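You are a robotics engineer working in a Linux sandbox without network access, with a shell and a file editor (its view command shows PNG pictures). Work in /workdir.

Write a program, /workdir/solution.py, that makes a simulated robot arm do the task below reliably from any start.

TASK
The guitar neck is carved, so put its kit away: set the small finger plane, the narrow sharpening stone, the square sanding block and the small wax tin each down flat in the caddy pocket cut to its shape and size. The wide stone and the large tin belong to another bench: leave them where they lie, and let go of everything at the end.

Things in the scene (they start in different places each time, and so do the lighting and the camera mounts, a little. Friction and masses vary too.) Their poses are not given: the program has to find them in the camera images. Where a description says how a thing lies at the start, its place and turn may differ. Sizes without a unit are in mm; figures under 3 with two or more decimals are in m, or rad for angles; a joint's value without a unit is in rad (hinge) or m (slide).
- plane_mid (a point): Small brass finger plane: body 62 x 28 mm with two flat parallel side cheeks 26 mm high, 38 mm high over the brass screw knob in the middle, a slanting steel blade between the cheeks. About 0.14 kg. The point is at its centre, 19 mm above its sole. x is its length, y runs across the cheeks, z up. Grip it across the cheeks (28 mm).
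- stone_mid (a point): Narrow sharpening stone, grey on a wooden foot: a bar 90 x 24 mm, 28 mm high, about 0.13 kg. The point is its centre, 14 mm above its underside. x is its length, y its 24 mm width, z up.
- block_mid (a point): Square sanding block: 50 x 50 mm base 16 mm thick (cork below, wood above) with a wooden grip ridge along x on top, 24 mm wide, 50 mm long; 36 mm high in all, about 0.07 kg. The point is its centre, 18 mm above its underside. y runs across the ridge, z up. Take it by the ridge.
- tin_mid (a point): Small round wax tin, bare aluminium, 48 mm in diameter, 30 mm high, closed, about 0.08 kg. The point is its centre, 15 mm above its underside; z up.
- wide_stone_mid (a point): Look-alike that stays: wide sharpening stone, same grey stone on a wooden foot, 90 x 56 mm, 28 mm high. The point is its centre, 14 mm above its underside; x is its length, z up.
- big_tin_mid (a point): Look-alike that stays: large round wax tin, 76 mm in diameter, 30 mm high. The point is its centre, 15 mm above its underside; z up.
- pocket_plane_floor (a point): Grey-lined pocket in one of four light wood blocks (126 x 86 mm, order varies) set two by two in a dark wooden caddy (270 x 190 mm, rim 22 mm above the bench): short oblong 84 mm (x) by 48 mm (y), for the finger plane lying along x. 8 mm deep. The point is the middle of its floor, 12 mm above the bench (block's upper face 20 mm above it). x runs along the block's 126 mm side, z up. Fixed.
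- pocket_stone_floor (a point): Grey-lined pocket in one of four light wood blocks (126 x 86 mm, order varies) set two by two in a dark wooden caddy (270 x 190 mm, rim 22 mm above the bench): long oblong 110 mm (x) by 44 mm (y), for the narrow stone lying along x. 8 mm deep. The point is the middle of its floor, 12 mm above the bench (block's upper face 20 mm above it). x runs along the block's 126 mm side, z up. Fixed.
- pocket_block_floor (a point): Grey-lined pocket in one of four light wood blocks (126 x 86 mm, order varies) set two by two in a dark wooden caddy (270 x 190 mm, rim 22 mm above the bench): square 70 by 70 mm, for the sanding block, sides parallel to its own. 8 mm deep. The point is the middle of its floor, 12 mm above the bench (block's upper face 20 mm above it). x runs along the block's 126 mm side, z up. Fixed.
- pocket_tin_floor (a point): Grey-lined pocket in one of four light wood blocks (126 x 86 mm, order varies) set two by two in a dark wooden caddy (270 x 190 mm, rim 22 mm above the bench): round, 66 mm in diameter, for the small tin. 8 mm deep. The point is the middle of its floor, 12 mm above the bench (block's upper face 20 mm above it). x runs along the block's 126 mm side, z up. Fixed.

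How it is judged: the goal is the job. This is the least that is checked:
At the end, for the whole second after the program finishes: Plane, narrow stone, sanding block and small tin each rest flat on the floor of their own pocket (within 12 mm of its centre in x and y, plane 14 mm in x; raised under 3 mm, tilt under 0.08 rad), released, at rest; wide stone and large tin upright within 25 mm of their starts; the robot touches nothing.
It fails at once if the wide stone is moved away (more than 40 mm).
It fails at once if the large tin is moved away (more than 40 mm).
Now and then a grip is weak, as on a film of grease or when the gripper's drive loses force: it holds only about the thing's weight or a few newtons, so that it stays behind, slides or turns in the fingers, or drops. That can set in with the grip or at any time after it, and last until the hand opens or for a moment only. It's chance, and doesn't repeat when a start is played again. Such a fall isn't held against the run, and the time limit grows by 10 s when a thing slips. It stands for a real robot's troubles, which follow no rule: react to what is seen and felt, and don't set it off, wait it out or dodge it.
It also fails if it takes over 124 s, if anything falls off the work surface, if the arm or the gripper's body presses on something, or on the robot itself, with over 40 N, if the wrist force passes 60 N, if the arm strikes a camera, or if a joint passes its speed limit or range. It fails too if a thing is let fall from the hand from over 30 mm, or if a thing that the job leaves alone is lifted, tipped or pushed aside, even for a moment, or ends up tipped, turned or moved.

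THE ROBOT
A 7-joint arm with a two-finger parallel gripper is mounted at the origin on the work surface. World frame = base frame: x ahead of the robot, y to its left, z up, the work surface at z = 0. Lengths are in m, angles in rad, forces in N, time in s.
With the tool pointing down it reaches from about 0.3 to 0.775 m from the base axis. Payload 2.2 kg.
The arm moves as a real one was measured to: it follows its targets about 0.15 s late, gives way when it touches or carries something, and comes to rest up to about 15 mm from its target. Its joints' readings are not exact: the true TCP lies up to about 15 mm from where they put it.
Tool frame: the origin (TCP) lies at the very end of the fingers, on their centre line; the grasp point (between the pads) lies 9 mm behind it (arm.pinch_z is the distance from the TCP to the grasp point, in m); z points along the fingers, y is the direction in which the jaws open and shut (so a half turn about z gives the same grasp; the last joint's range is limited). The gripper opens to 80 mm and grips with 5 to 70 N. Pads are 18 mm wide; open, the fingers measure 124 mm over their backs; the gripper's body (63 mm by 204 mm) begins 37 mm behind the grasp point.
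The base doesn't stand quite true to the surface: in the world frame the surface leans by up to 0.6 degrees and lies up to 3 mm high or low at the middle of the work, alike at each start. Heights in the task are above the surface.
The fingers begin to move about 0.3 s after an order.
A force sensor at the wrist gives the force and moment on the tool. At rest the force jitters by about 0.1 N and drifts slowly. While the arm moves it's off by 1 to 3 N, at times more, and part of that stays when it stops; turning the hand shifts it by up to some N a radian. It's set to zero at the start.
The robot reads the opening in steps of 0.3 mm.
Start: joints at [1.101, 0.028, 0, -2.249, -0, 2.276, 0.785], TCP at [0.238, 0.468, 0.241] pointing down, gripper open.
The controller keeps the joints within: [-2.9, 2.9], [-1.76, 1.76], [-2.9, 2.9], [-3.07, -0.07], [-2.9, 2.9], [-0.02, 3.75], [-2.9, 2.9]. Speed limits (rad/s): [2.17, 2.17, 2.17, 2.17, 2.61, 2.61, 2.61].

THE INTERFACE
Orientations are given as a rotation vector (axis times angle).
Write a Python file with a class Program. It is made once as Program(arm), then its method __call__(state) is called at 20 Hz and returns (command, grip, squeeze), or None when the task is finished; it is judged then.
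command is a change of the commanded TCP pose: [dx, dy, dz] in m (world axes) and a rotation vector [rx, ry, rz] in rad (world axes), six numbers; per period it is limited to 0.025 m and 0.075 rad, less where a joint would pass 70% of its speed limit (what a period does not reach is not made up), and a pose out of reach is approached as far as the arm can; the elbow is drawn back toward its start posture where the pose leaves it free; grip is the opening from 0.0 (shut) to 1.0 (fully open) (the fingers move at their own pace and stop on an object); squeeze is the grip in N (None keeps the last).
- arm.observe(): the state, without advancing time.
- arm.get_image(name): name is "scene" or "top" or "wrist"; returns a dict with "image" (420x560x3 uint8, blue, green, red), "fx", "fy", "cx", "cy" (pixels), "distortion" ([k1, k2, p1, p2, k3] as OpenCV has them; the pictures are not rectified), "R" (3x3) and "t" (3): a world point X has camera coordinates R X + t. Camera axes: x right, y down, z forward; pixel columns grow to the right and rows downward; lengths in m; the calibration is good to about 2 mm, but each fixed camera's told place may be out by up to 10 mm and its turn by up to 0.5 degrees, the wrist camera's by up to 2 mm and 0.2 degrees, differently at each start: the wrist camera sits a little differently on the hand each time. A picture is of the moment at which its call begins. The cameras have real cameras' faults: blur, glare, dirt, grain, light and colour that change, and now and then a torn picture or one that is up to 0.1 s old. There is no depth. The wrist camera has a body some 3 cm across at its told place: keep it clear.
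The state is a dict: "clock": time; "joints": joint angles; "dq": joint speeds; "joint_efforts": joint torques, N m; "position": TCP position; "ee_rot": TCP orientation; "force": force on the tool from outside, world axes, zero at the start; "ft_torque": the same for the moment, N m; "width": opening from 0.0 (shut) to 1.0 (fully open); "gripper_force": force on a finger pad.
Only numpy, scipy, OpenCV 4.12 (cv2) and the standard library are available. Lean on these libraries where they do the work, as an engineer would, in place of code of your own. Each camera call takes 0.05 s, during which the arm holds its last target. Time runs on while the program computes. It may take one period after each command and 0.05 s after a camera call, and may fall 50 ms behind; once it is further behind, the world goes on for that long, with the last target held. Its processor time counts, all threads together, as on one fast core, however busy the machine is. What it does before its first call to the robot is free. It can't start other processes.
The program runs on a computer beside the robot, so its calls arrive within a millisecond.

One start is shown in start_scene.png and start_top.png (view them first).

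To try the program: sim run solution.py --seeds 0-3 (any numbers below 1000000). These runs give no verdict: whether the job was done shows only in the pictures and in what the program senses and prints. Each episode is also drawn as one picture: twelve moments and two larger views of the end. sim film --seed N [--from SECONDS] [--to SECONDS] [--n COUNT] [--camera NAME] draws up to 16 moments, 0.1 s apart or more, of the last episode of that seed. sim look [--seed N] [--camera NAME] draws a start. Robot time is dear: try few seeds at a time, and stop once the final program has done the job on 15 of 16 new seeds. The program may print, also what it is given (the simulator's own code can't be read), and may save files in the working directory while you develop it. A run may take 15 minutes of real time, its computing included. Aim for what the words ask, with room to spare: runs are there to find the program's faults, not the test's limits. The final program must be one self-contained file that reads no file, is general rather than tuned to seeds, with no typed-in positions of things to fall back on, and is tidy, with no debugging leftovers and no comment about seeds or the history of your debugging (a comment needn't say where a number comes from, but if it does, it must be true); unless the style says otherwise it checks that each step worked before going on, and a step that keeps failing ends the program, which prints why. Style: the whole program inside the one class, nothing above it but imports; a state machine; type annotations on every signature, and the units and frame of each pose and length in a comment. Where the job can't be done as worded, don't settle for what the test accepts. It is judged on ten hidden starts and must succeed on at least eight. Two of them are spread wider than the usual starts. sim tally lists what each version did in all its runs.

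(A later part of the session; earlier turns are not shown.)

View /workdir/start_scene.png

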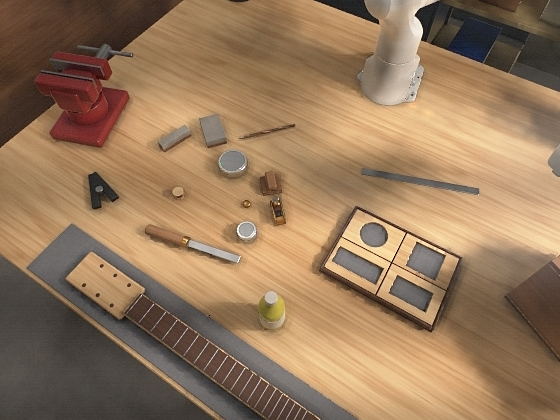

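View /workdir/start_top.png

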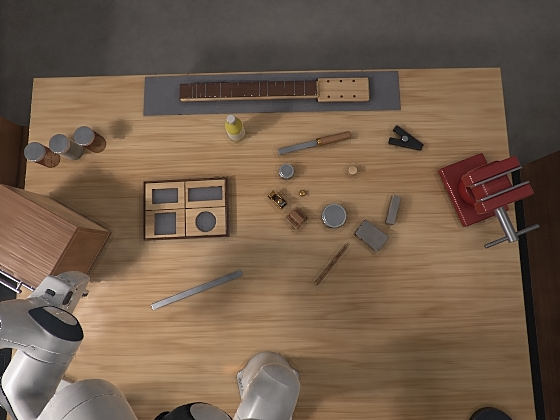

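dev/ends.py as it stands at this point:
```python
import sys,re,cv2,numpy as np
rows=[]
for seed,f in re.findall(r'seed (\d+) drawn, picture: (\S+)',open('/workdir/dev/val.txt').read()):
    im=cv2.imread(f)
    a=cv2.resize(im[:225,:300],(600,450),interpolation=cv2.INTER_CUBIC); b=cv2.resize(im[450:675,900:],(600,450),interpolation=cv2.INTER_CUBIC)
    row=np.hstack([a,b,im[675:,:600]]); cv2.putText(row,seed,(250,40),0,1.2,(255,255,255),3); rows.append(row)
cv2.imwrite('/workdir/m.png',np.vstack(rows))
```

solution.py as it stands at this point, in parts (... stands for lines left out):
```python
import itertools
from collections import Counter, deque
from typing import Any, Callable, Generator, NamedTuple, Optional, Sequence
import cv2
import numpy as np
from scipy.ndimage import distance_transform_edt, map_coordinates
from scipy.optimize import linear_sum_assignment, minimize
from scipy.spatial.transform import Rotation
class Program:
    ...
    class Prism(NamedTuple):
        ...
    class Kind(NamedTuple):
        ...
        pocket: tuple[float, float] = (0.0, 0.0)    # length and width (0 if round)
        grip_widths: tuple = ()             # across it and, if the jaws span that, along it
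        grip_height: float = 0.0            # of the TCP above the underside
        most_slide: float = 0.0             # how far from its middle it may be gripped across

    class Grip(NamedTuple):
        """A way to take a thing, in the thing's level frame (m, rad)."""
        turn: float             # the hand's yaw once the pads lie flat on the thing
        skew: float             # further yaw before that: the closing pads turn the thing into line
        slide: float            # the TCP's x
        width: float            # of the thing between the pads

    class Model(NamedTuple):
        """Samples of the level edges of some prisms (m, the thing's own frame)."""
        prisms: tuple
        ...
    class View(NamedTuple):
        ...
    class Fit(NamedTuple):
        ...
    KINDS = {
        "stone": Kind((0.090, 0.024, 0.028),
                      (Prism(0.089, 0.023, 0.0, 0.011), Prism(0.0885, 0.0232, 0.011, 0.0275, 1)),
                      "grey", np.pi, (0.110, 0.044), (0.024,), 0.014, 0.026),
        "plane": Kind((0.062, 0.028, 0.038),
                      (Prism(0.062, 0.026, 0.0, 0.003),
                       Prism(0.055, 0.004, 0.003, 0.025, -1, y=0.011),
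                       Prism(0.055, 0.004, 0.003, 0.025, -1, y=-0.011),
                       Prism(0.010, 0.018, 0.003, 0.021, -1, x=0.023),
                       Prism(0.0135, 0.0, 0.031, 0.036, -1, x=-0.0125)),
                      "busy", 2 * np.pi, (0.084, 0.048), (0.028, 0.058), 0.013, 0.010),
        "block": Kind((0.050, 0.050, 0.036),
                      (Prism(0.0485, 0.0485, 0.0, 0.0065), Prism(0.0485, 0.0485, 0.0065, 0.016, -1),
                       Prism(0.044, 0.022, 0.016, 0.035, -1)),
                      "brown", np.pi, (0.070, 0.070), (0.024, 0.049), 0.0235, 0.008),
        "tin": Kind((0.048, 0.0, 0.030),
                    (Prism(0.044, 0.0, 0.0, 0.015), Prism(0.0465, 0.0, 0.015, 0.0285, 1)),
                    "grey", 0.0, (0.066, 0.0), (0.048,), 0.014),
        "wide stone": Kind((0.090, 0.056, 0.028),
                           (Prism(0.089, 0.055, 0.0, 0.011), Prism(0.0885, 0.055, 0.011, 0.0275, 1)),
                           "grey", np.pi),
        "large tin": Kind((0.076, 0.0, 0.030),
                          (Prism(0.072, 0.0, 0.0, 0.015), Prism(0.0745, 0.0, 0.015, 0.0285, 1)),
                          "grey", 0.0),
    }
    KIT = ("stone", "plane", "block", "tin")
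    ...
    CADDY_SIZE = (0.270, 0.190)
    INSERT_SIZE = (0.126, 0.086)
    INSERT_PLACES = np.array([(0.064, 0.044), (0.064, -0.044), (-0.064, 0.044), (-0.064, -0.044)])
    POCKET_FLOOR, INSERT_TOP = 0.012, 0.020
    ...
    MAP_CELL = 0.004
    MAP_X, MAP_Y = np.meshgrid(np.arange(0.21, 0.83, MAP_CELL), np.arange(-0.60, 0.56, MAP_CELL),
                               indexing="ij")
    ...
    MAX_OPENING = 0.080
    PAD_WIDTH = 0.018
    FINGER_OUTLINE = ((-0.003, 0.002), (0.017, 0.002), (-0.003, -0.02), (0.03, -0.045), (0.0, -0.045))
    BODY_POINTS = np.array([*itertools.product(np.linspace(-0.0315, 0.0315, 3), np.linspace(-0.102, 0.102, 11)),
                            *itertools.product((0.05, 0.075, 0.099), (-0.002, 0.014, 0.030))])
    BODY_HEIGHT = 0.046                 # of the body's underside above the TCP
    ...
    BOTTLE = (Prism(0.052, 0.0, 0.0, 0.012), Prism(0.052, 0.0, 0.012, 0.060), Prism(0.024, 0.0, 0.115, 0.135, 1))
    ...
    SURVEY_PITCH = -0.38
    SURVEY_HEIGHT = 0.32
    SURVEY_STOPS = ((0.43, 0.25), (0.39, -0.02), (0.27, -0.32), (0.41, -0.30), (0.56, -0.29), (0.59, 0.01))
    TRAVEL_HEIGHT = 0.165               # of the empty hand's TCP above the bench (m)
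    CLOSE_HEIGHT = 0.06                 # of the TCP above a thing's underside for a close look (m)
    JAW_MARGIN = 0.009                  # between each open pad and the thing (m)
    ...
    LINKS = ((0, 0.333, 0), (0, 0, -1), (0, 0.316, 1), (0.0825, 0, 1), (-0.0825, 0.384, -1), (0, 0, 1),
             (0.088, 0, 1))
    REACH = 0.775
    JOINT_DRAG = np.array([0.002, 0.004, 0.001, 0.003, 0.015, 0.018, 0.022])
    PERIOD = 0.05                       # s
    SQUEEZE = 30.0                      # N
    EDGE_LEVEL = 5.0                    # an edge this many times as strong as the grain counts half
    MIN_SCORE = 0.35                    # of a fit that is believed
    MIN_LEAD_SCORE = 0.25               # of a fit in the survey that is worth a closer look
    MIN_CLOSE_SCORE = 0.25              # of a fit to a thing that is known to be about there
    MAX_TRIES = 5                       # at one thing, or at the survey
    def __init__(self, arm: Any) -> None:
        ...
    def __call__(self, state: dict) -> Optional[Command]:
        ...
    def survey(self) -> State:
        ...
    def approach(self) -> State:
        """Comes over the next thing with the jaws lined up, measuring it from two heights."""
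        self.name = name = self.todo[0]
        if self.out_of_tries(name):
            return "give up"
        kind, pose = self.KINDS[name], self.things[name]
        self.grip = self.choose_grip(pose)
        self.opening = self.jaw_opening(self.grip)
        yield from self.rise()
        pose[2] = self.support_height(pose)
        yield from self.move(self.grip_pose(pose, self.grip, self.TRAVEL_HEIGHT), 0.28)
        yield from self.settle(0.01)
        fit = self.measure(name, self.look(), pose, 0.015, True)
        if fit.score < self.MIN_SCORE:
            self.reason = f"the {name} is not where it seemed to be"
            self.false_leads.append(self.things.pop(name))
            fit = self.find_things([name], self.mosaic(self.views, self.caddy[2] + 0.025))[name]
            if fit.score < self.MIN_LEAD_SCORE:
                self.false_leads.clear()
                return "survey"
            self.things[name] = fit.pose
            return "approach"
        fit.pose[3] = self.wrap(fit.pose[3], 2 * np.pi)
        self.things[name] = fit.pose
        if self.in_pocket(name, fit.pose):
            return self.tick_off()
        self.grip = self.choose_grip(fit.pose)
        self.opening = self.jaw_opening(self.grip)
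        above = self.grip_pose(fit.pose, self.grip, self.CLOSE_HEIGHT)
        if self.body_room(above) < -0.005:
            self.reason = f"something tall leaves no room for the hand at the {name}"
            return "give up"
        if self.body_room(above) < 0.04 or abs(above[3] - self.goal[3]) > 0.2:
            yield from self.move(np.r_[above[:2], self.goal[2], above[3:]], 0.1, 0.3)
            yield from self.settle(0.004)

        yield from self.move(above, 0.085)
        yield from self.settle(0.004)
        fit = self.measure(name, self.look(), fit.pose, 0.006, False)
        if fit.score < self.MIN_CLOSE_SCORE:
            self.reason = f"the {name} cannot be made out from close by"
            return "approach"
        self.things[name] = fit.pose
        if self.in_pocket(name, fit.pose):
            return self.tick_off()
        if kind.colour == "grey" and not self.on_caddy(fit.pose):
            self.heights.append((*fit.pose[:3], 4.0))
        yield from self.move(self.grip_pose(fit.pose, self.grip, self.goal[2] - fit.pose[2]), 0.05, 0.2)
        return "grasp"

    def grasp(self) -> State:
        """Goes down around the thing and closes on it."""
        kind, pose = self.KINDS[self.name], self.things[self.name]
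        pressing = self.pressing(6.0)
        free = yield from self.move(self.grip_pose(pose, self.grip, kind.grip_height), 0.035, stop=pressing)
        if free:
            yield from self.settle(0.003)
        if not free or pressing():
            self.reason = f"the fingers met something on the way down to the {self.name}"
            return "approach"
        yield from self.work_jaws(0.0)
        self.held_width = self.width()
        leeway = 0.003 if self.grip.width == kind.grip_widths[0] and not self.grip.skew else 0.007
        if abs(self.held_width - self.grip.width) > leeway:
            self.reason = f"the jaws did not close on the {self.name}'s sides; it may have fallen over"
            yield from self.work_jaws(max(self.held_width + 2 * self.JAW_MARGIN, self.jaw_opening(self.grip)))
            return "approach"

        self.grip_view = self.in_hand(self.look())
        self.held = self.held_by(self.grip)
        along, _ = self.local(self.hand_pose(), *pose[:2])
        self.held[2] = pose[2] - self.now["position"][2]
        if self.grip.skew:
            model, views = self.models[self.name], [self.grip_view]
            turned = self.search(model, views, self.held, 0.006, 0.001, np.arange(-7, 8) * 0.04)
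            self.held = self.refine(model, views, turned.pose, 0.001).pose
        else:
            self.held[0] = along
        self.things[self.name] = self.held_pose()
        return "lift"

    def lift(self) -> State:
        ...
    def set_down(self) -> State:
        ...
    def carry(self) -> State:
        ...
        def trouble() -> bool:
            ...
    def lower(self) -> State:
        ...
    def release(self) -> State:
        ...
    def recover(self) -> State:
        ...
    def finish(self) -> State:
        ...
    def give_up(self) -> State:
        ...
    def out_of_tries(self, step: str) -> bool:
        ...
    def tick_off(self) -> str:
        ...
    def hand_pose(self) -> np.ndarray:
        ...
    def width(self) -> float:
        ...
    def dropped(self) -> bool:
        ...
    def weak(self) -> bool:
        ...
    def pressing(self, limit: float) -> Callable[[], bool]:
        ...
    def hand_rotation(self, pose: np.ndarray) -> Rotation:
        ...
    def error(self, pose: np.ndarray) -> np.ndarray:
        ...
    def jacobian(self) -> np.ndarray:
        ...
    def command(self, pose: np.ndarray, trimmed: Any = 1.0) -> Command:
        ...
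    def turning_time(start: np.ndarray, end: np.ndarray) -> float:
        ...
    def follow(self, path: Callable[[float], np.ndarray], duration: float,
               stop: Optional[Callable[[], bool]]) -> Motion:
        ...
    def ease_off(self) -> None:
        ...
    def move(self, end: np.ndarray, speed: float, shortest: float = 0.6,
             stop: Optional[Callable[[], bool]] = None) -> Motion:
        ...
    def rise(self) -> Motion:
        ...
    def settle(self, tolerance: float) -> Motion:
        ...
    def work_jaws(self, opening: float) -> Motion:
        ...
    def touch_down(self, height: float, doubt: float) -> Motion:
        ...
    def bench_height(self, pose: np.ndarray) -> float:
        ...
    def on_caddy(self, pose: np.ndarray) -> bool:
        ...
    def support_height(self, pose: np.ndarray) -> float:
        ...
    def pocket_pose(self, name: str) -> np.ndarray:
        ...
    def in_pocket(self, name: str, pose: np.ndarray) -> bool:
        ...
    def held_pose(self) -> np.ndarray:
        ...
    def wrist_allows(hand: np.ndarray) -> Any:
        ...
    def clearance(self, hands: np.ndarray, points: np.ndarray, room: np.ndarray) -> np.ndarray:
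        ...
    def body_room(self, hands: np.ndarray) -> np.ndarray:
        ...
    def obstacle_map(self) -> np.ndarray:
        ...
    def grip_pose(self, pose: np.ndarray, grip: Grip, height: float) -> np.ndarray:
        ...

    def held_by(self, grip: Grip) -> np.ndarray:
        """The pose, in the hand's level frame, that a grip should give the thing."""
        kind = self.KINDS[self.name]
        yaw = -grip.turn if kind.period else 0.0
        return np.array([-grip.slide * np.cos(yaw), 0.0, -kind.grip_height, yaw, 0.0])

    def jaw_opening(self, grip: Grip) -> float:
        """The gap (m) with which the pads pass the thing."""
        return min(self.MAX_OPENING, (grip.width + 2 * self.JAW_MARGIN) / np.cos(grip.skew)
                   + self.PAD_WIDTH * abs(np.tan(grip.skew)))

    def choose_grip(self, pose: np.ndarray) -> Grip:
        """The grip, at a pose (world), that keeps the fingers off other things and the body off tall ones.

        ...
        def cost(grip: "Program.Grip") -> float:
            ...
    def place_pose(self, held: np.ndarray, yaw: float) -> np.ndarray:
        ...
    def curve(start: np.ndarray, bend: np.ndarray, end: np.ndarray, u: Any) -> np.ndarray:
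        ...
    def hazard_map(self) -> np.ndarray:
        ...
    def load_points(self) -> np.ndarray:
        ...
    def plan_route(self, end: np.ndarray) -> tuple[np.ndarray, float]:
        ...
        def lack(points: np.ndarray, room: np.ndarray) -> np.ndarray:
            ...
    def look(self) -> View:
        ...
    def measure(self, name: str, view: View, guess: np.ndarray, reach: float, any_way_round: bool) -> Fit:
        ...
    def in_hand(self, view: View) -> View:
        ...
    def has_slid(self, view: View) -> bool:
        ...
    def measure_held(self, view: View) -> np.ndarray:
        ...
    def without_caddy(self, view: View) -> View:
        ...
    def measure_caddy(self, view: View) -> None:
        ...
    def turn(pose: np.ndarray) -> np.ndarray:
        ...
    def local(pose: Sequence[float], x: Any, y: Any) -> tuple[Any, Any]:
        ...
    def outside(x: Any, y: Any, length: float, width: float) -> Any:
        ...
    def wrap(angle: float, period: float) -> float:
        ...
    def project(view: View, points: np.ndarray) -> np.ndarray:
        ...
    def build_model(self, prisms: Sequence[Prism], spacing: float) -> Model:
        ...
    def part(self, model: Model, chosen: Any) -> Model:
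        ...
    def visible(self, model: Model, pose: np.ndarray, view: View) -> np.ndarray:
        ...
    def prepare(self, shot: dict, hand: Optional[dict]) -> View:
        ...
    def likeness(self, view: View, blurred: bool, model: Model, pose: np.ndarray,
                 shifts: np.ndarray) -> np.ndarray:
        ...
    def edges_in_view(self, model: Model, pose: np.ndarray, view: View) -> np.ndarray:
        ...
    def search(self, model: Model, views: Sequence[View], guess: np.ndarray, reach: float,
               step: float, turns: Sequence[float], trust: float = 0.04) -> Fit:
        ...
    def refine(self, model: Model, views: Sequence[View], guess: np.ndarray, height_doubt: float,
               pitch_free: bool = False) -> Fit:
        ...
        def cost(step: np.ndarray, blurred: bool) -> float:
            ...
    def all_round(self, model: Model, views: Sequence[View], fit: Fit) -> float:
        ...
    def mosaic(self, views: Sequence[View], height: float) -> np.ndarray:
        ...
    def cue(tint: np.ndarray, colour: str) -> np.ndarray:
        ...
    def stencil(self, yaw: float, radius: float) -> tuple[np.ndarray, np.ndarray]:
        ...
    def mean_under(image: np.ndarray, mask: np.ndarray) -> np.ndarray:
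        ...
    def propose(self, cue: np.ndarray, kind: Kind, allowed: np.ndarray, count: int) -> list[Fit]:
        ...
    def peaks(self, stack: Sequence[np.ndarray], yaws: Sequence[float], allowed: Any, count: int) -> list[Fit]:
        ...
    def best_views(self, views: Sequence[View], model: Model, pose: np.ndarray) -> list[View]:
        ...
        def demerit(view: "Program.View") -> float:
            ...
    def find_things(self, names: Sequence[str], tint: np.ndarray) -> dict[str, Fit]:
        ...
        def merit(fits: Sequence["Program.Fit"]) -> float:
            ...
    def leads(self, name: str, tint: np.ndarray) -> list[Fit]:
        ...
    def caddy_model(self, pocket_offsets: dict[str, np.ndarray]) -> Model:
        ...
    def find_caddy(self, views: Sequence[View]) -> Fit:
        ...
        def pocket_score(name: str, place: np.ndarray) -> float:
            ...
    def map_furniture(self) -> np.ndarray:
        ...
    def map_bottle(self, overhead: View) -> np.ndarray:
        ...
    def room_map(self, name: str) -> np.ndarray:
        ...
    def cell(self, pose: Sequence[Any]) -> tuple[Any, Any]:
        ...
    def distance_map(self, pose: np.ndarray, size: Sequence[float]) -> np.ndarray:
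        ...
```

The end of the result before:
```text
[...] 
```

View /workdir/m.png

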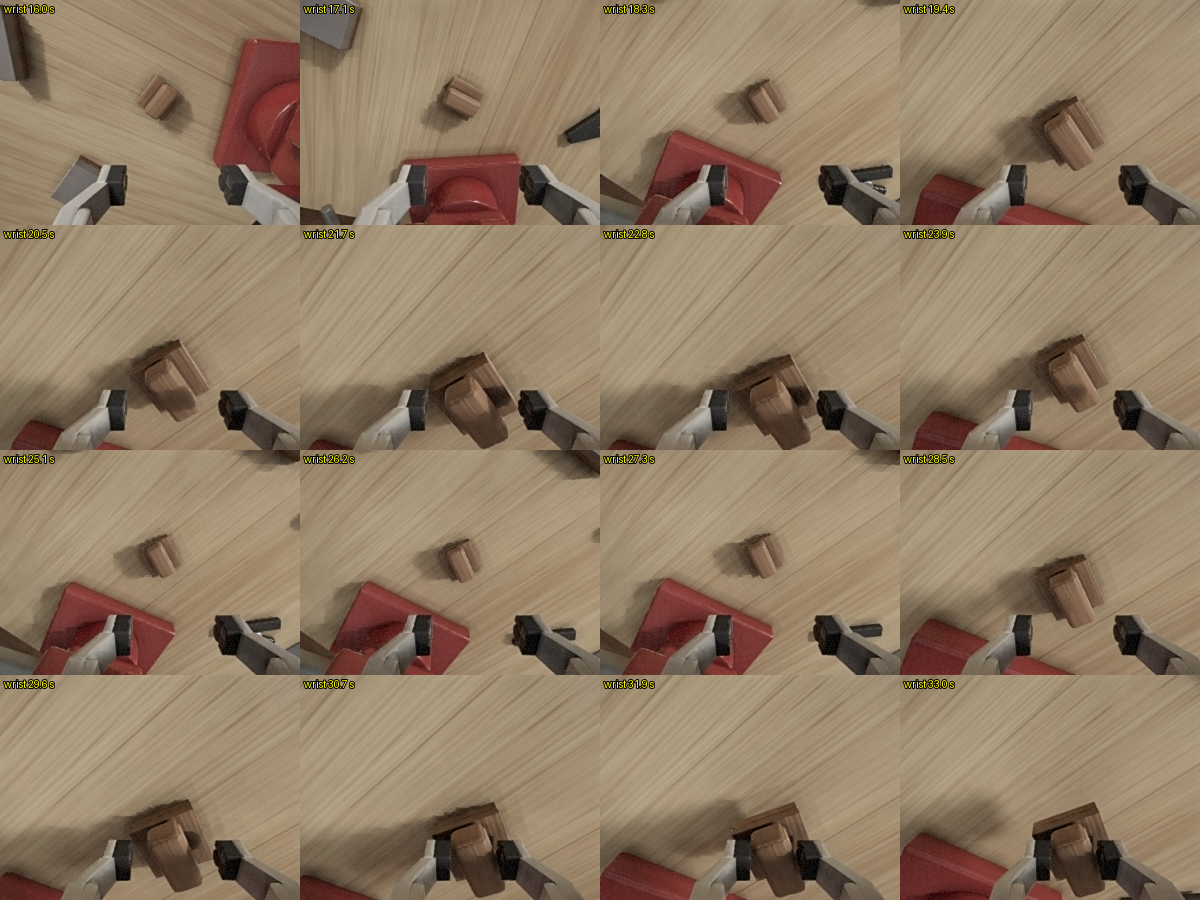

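```bash
cd /workdir && python3 - <<'E'
exec(open('dev/ed.py').read())
rep('''        leeway = 0.003 if self.grip.width == kind.grip_widths[0] and not self.grip.skew else 0.007
        if abs(self.held_width - self.grip.width) > leeway:
''','''        leeway = 0.003 if self.grip.width == kind.grip_widths[0] else 0.006
        if not self.grip.width - leeway < self.held_width < self.jaw_opening(self.grip, 0.0) + leeway:
''')
rep('''    def jaw_opening(self, grip: Grip) -> float:
        """The gap (m) with which the pads pass the thing."""
        return min(self.MAX_OPENING, (grip.width + 2 * self.JAW_MARGIN)''','''    def jaw_opening(self, grip: Grip, margin: float = JAW_MARGIN) -> float:
        """The gap (m) with which each pad passes the thing by `margin` (m)."""
        return min(self.MAX_OPENING, (grip.width + 2 * margin)''')
rep('''            turned = self.search(model, views, self.held, 0.006, 0.001, np.arange(-7, 8) * 0.04)
''','''            turned = self.search(model, views, self.held, 0.006, 0.001, np.linspace(0.3, -1.2, 19) * self.grip.skew)
''')
rep("# further yaw before that: the closing pads turn the thing into line","# further yaw, for room; the closing pads take up only part of it")
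rep("# the hand's yaw once the pads lie flat on the thing","# the hand's yaw at which the pads lie flat on the thing")
rep('''        if self.body_room(above) < 0.04 or abs(above[3] - self.goal[3]) > 0.2:
''','''        turn = abs(above[3] - self.goal[3])
        if self.body_room(above) < 0.04 or turn > 0.2:
''')
rep("fit.pose, 0.006, False)","fit.pose, 0.006 + 0.003 * turn, False)")
save()
E
awk 'length>117' solution.py; python3 -m pyflakes solution.py; md5sum solution.py; sim run solution.py --seeds 515,600,601,602 | tee dev/val.txt | grep -v -E "drawn|printed:" | sed 's/(forces.*limit)//'; python3 dev/ends.py
```

View /workdir/m.png

```text
f7497a55a3807cdb93e192cb89b64417  solution.py
seed 515: ran (100.05 s, 2.45 s of it while the program computed)
  peaks : {'wrist_N': 5.06, 'joint_speed': 0.5}
    the kit is put away
seed 600: ran (82.38 s, 2.93 s of it while the program computed)
  peaks : {'wrist_N': 3.84, 'joint_speed': 0.51}
    the kit is put away
seed 601: ran (79.84 s, 2.49 s of it while the program computed)
  peaks : {'wrist_N': 4.57, 'joint_speed': 0.59}
    the kit is put away
seed 602: ran (79.98 s, 3.23 s of it while the program computed)
  peaks : {'wrist_N': 6.23, 'joint_speed': 0.54}
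    the kit is put away
4 run
```

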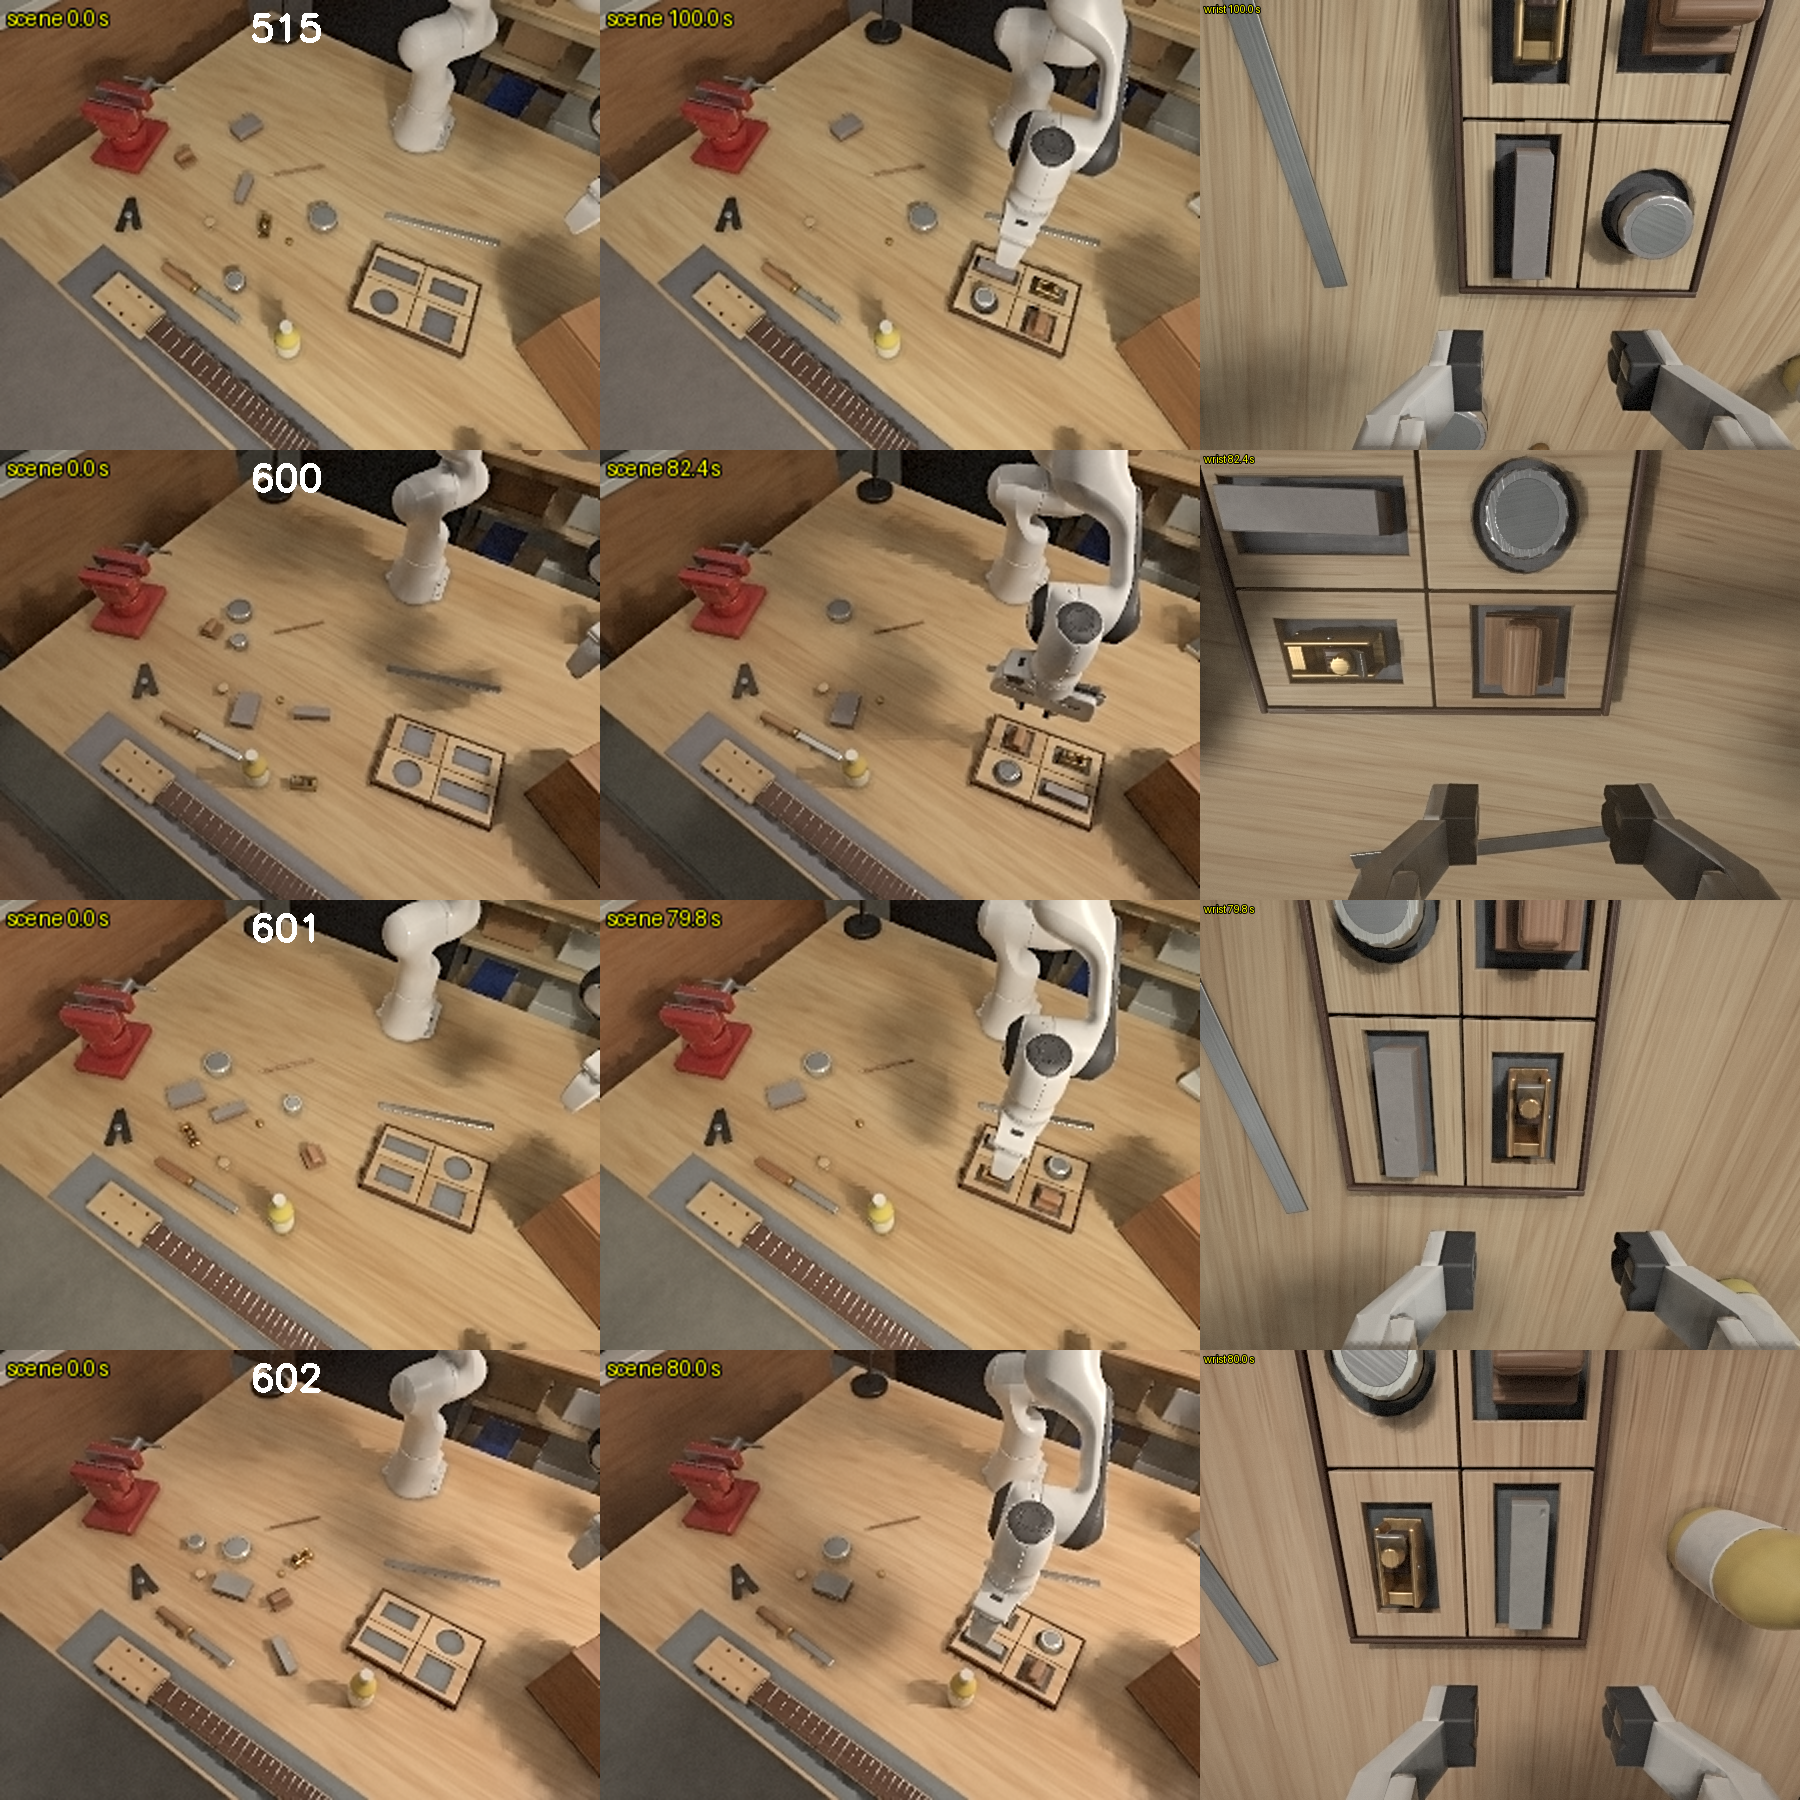

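```bash
cd /workdir && sim film --seed 515 --from 18 --to 52 --n 16 --camera wrist | awk '{print $NF}' | xargs -I{} cp {} m2.png; sim run solution.py --seeds 603-606 | tee dev/val.txt | grep -v -E "drawn|printed:" | sed 's/(forces.*limit)//'; python3 dev/ends.py
```

View /workdir/m2.png

View /workdir/m.png

```text
seed 603: ran (110.92 s, 2.83 s of it while the program computed)
  peaks : {'wrist_N': 4.96, 'joint_speed': 0.54}
    the stone is not held firmly
    giving up: the stone did not come to lie in its pocket
seed 604: ran (79.36 s, 2.36 s of it while the program computed)
  peaks : {'wrist_N': 4.35, 'joint_speed': 0.59}
    the kit is put away
seed 605: ran (82.77 s, 2.22 s of it while the program computed)
  peaks : {'wrist_N': 4.64, 'joint_speed': 0.48}
    the kit is put away
seed 606: ran (87.46 s, 1.66 s of it while the program computed)
  peaks : {'wrist_N': 4.13, 'joint_speed': 0.49}
    the stone is not held firmly
    the kit is put away
4 run
```

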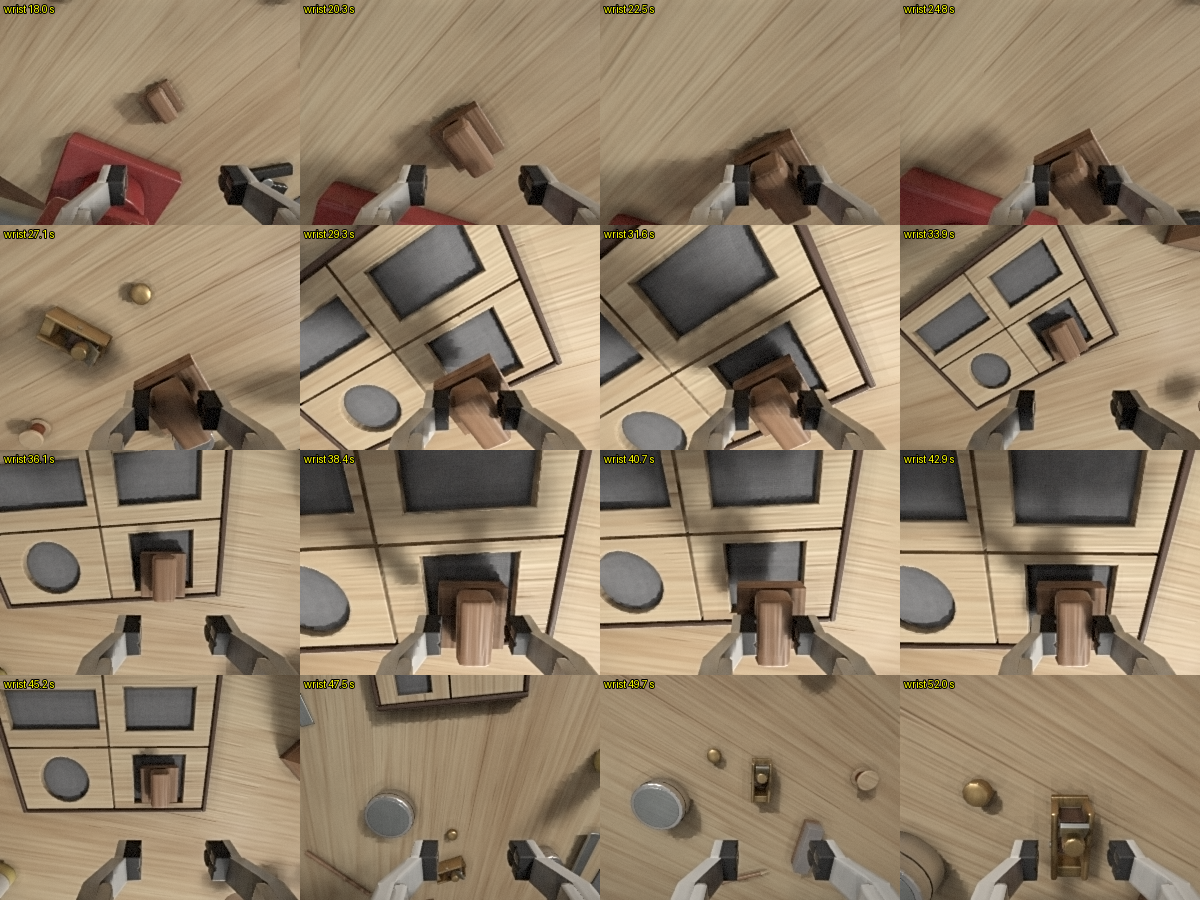

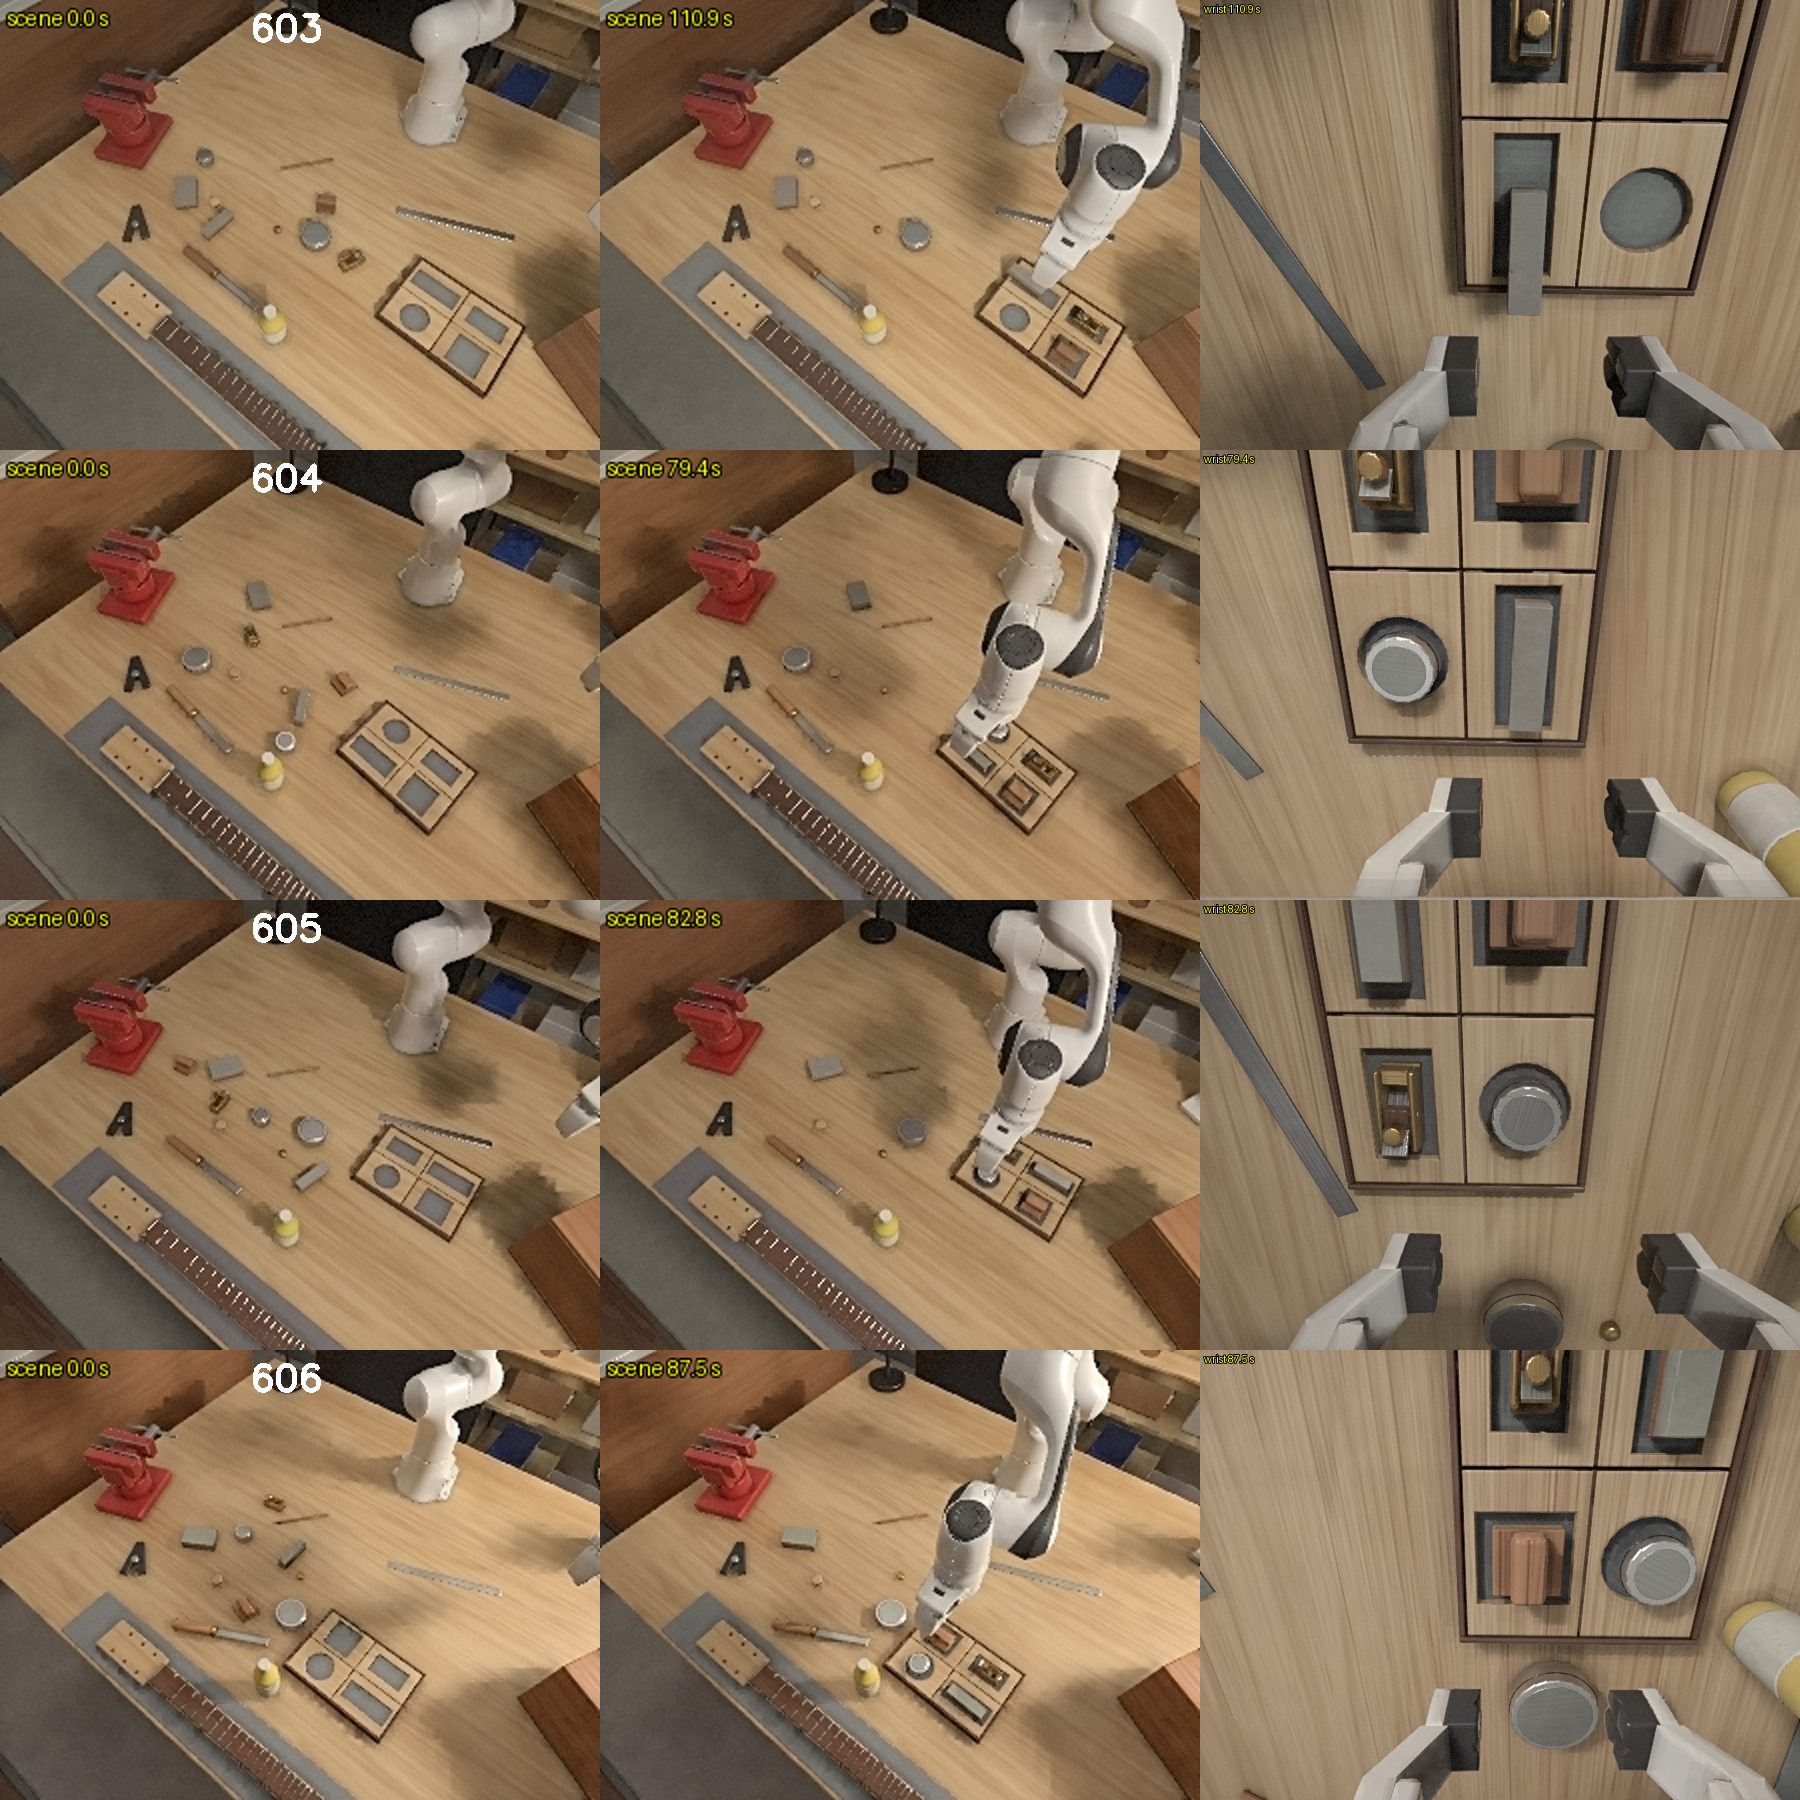

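```bash
cd /workdir && sim film --seed 603 --from 47 --to 77 --n 16 --camera wrist | awk '{print $NF}' | xargs -I{} cp {} m2.png;  sim film --seed 603 --from 77 --to 110 --n 16 --camera wrist | awk '{print $NF}' | xargs -I{} cp {} m.png
```

View /workdir/m2.png

View /workdir/m.png

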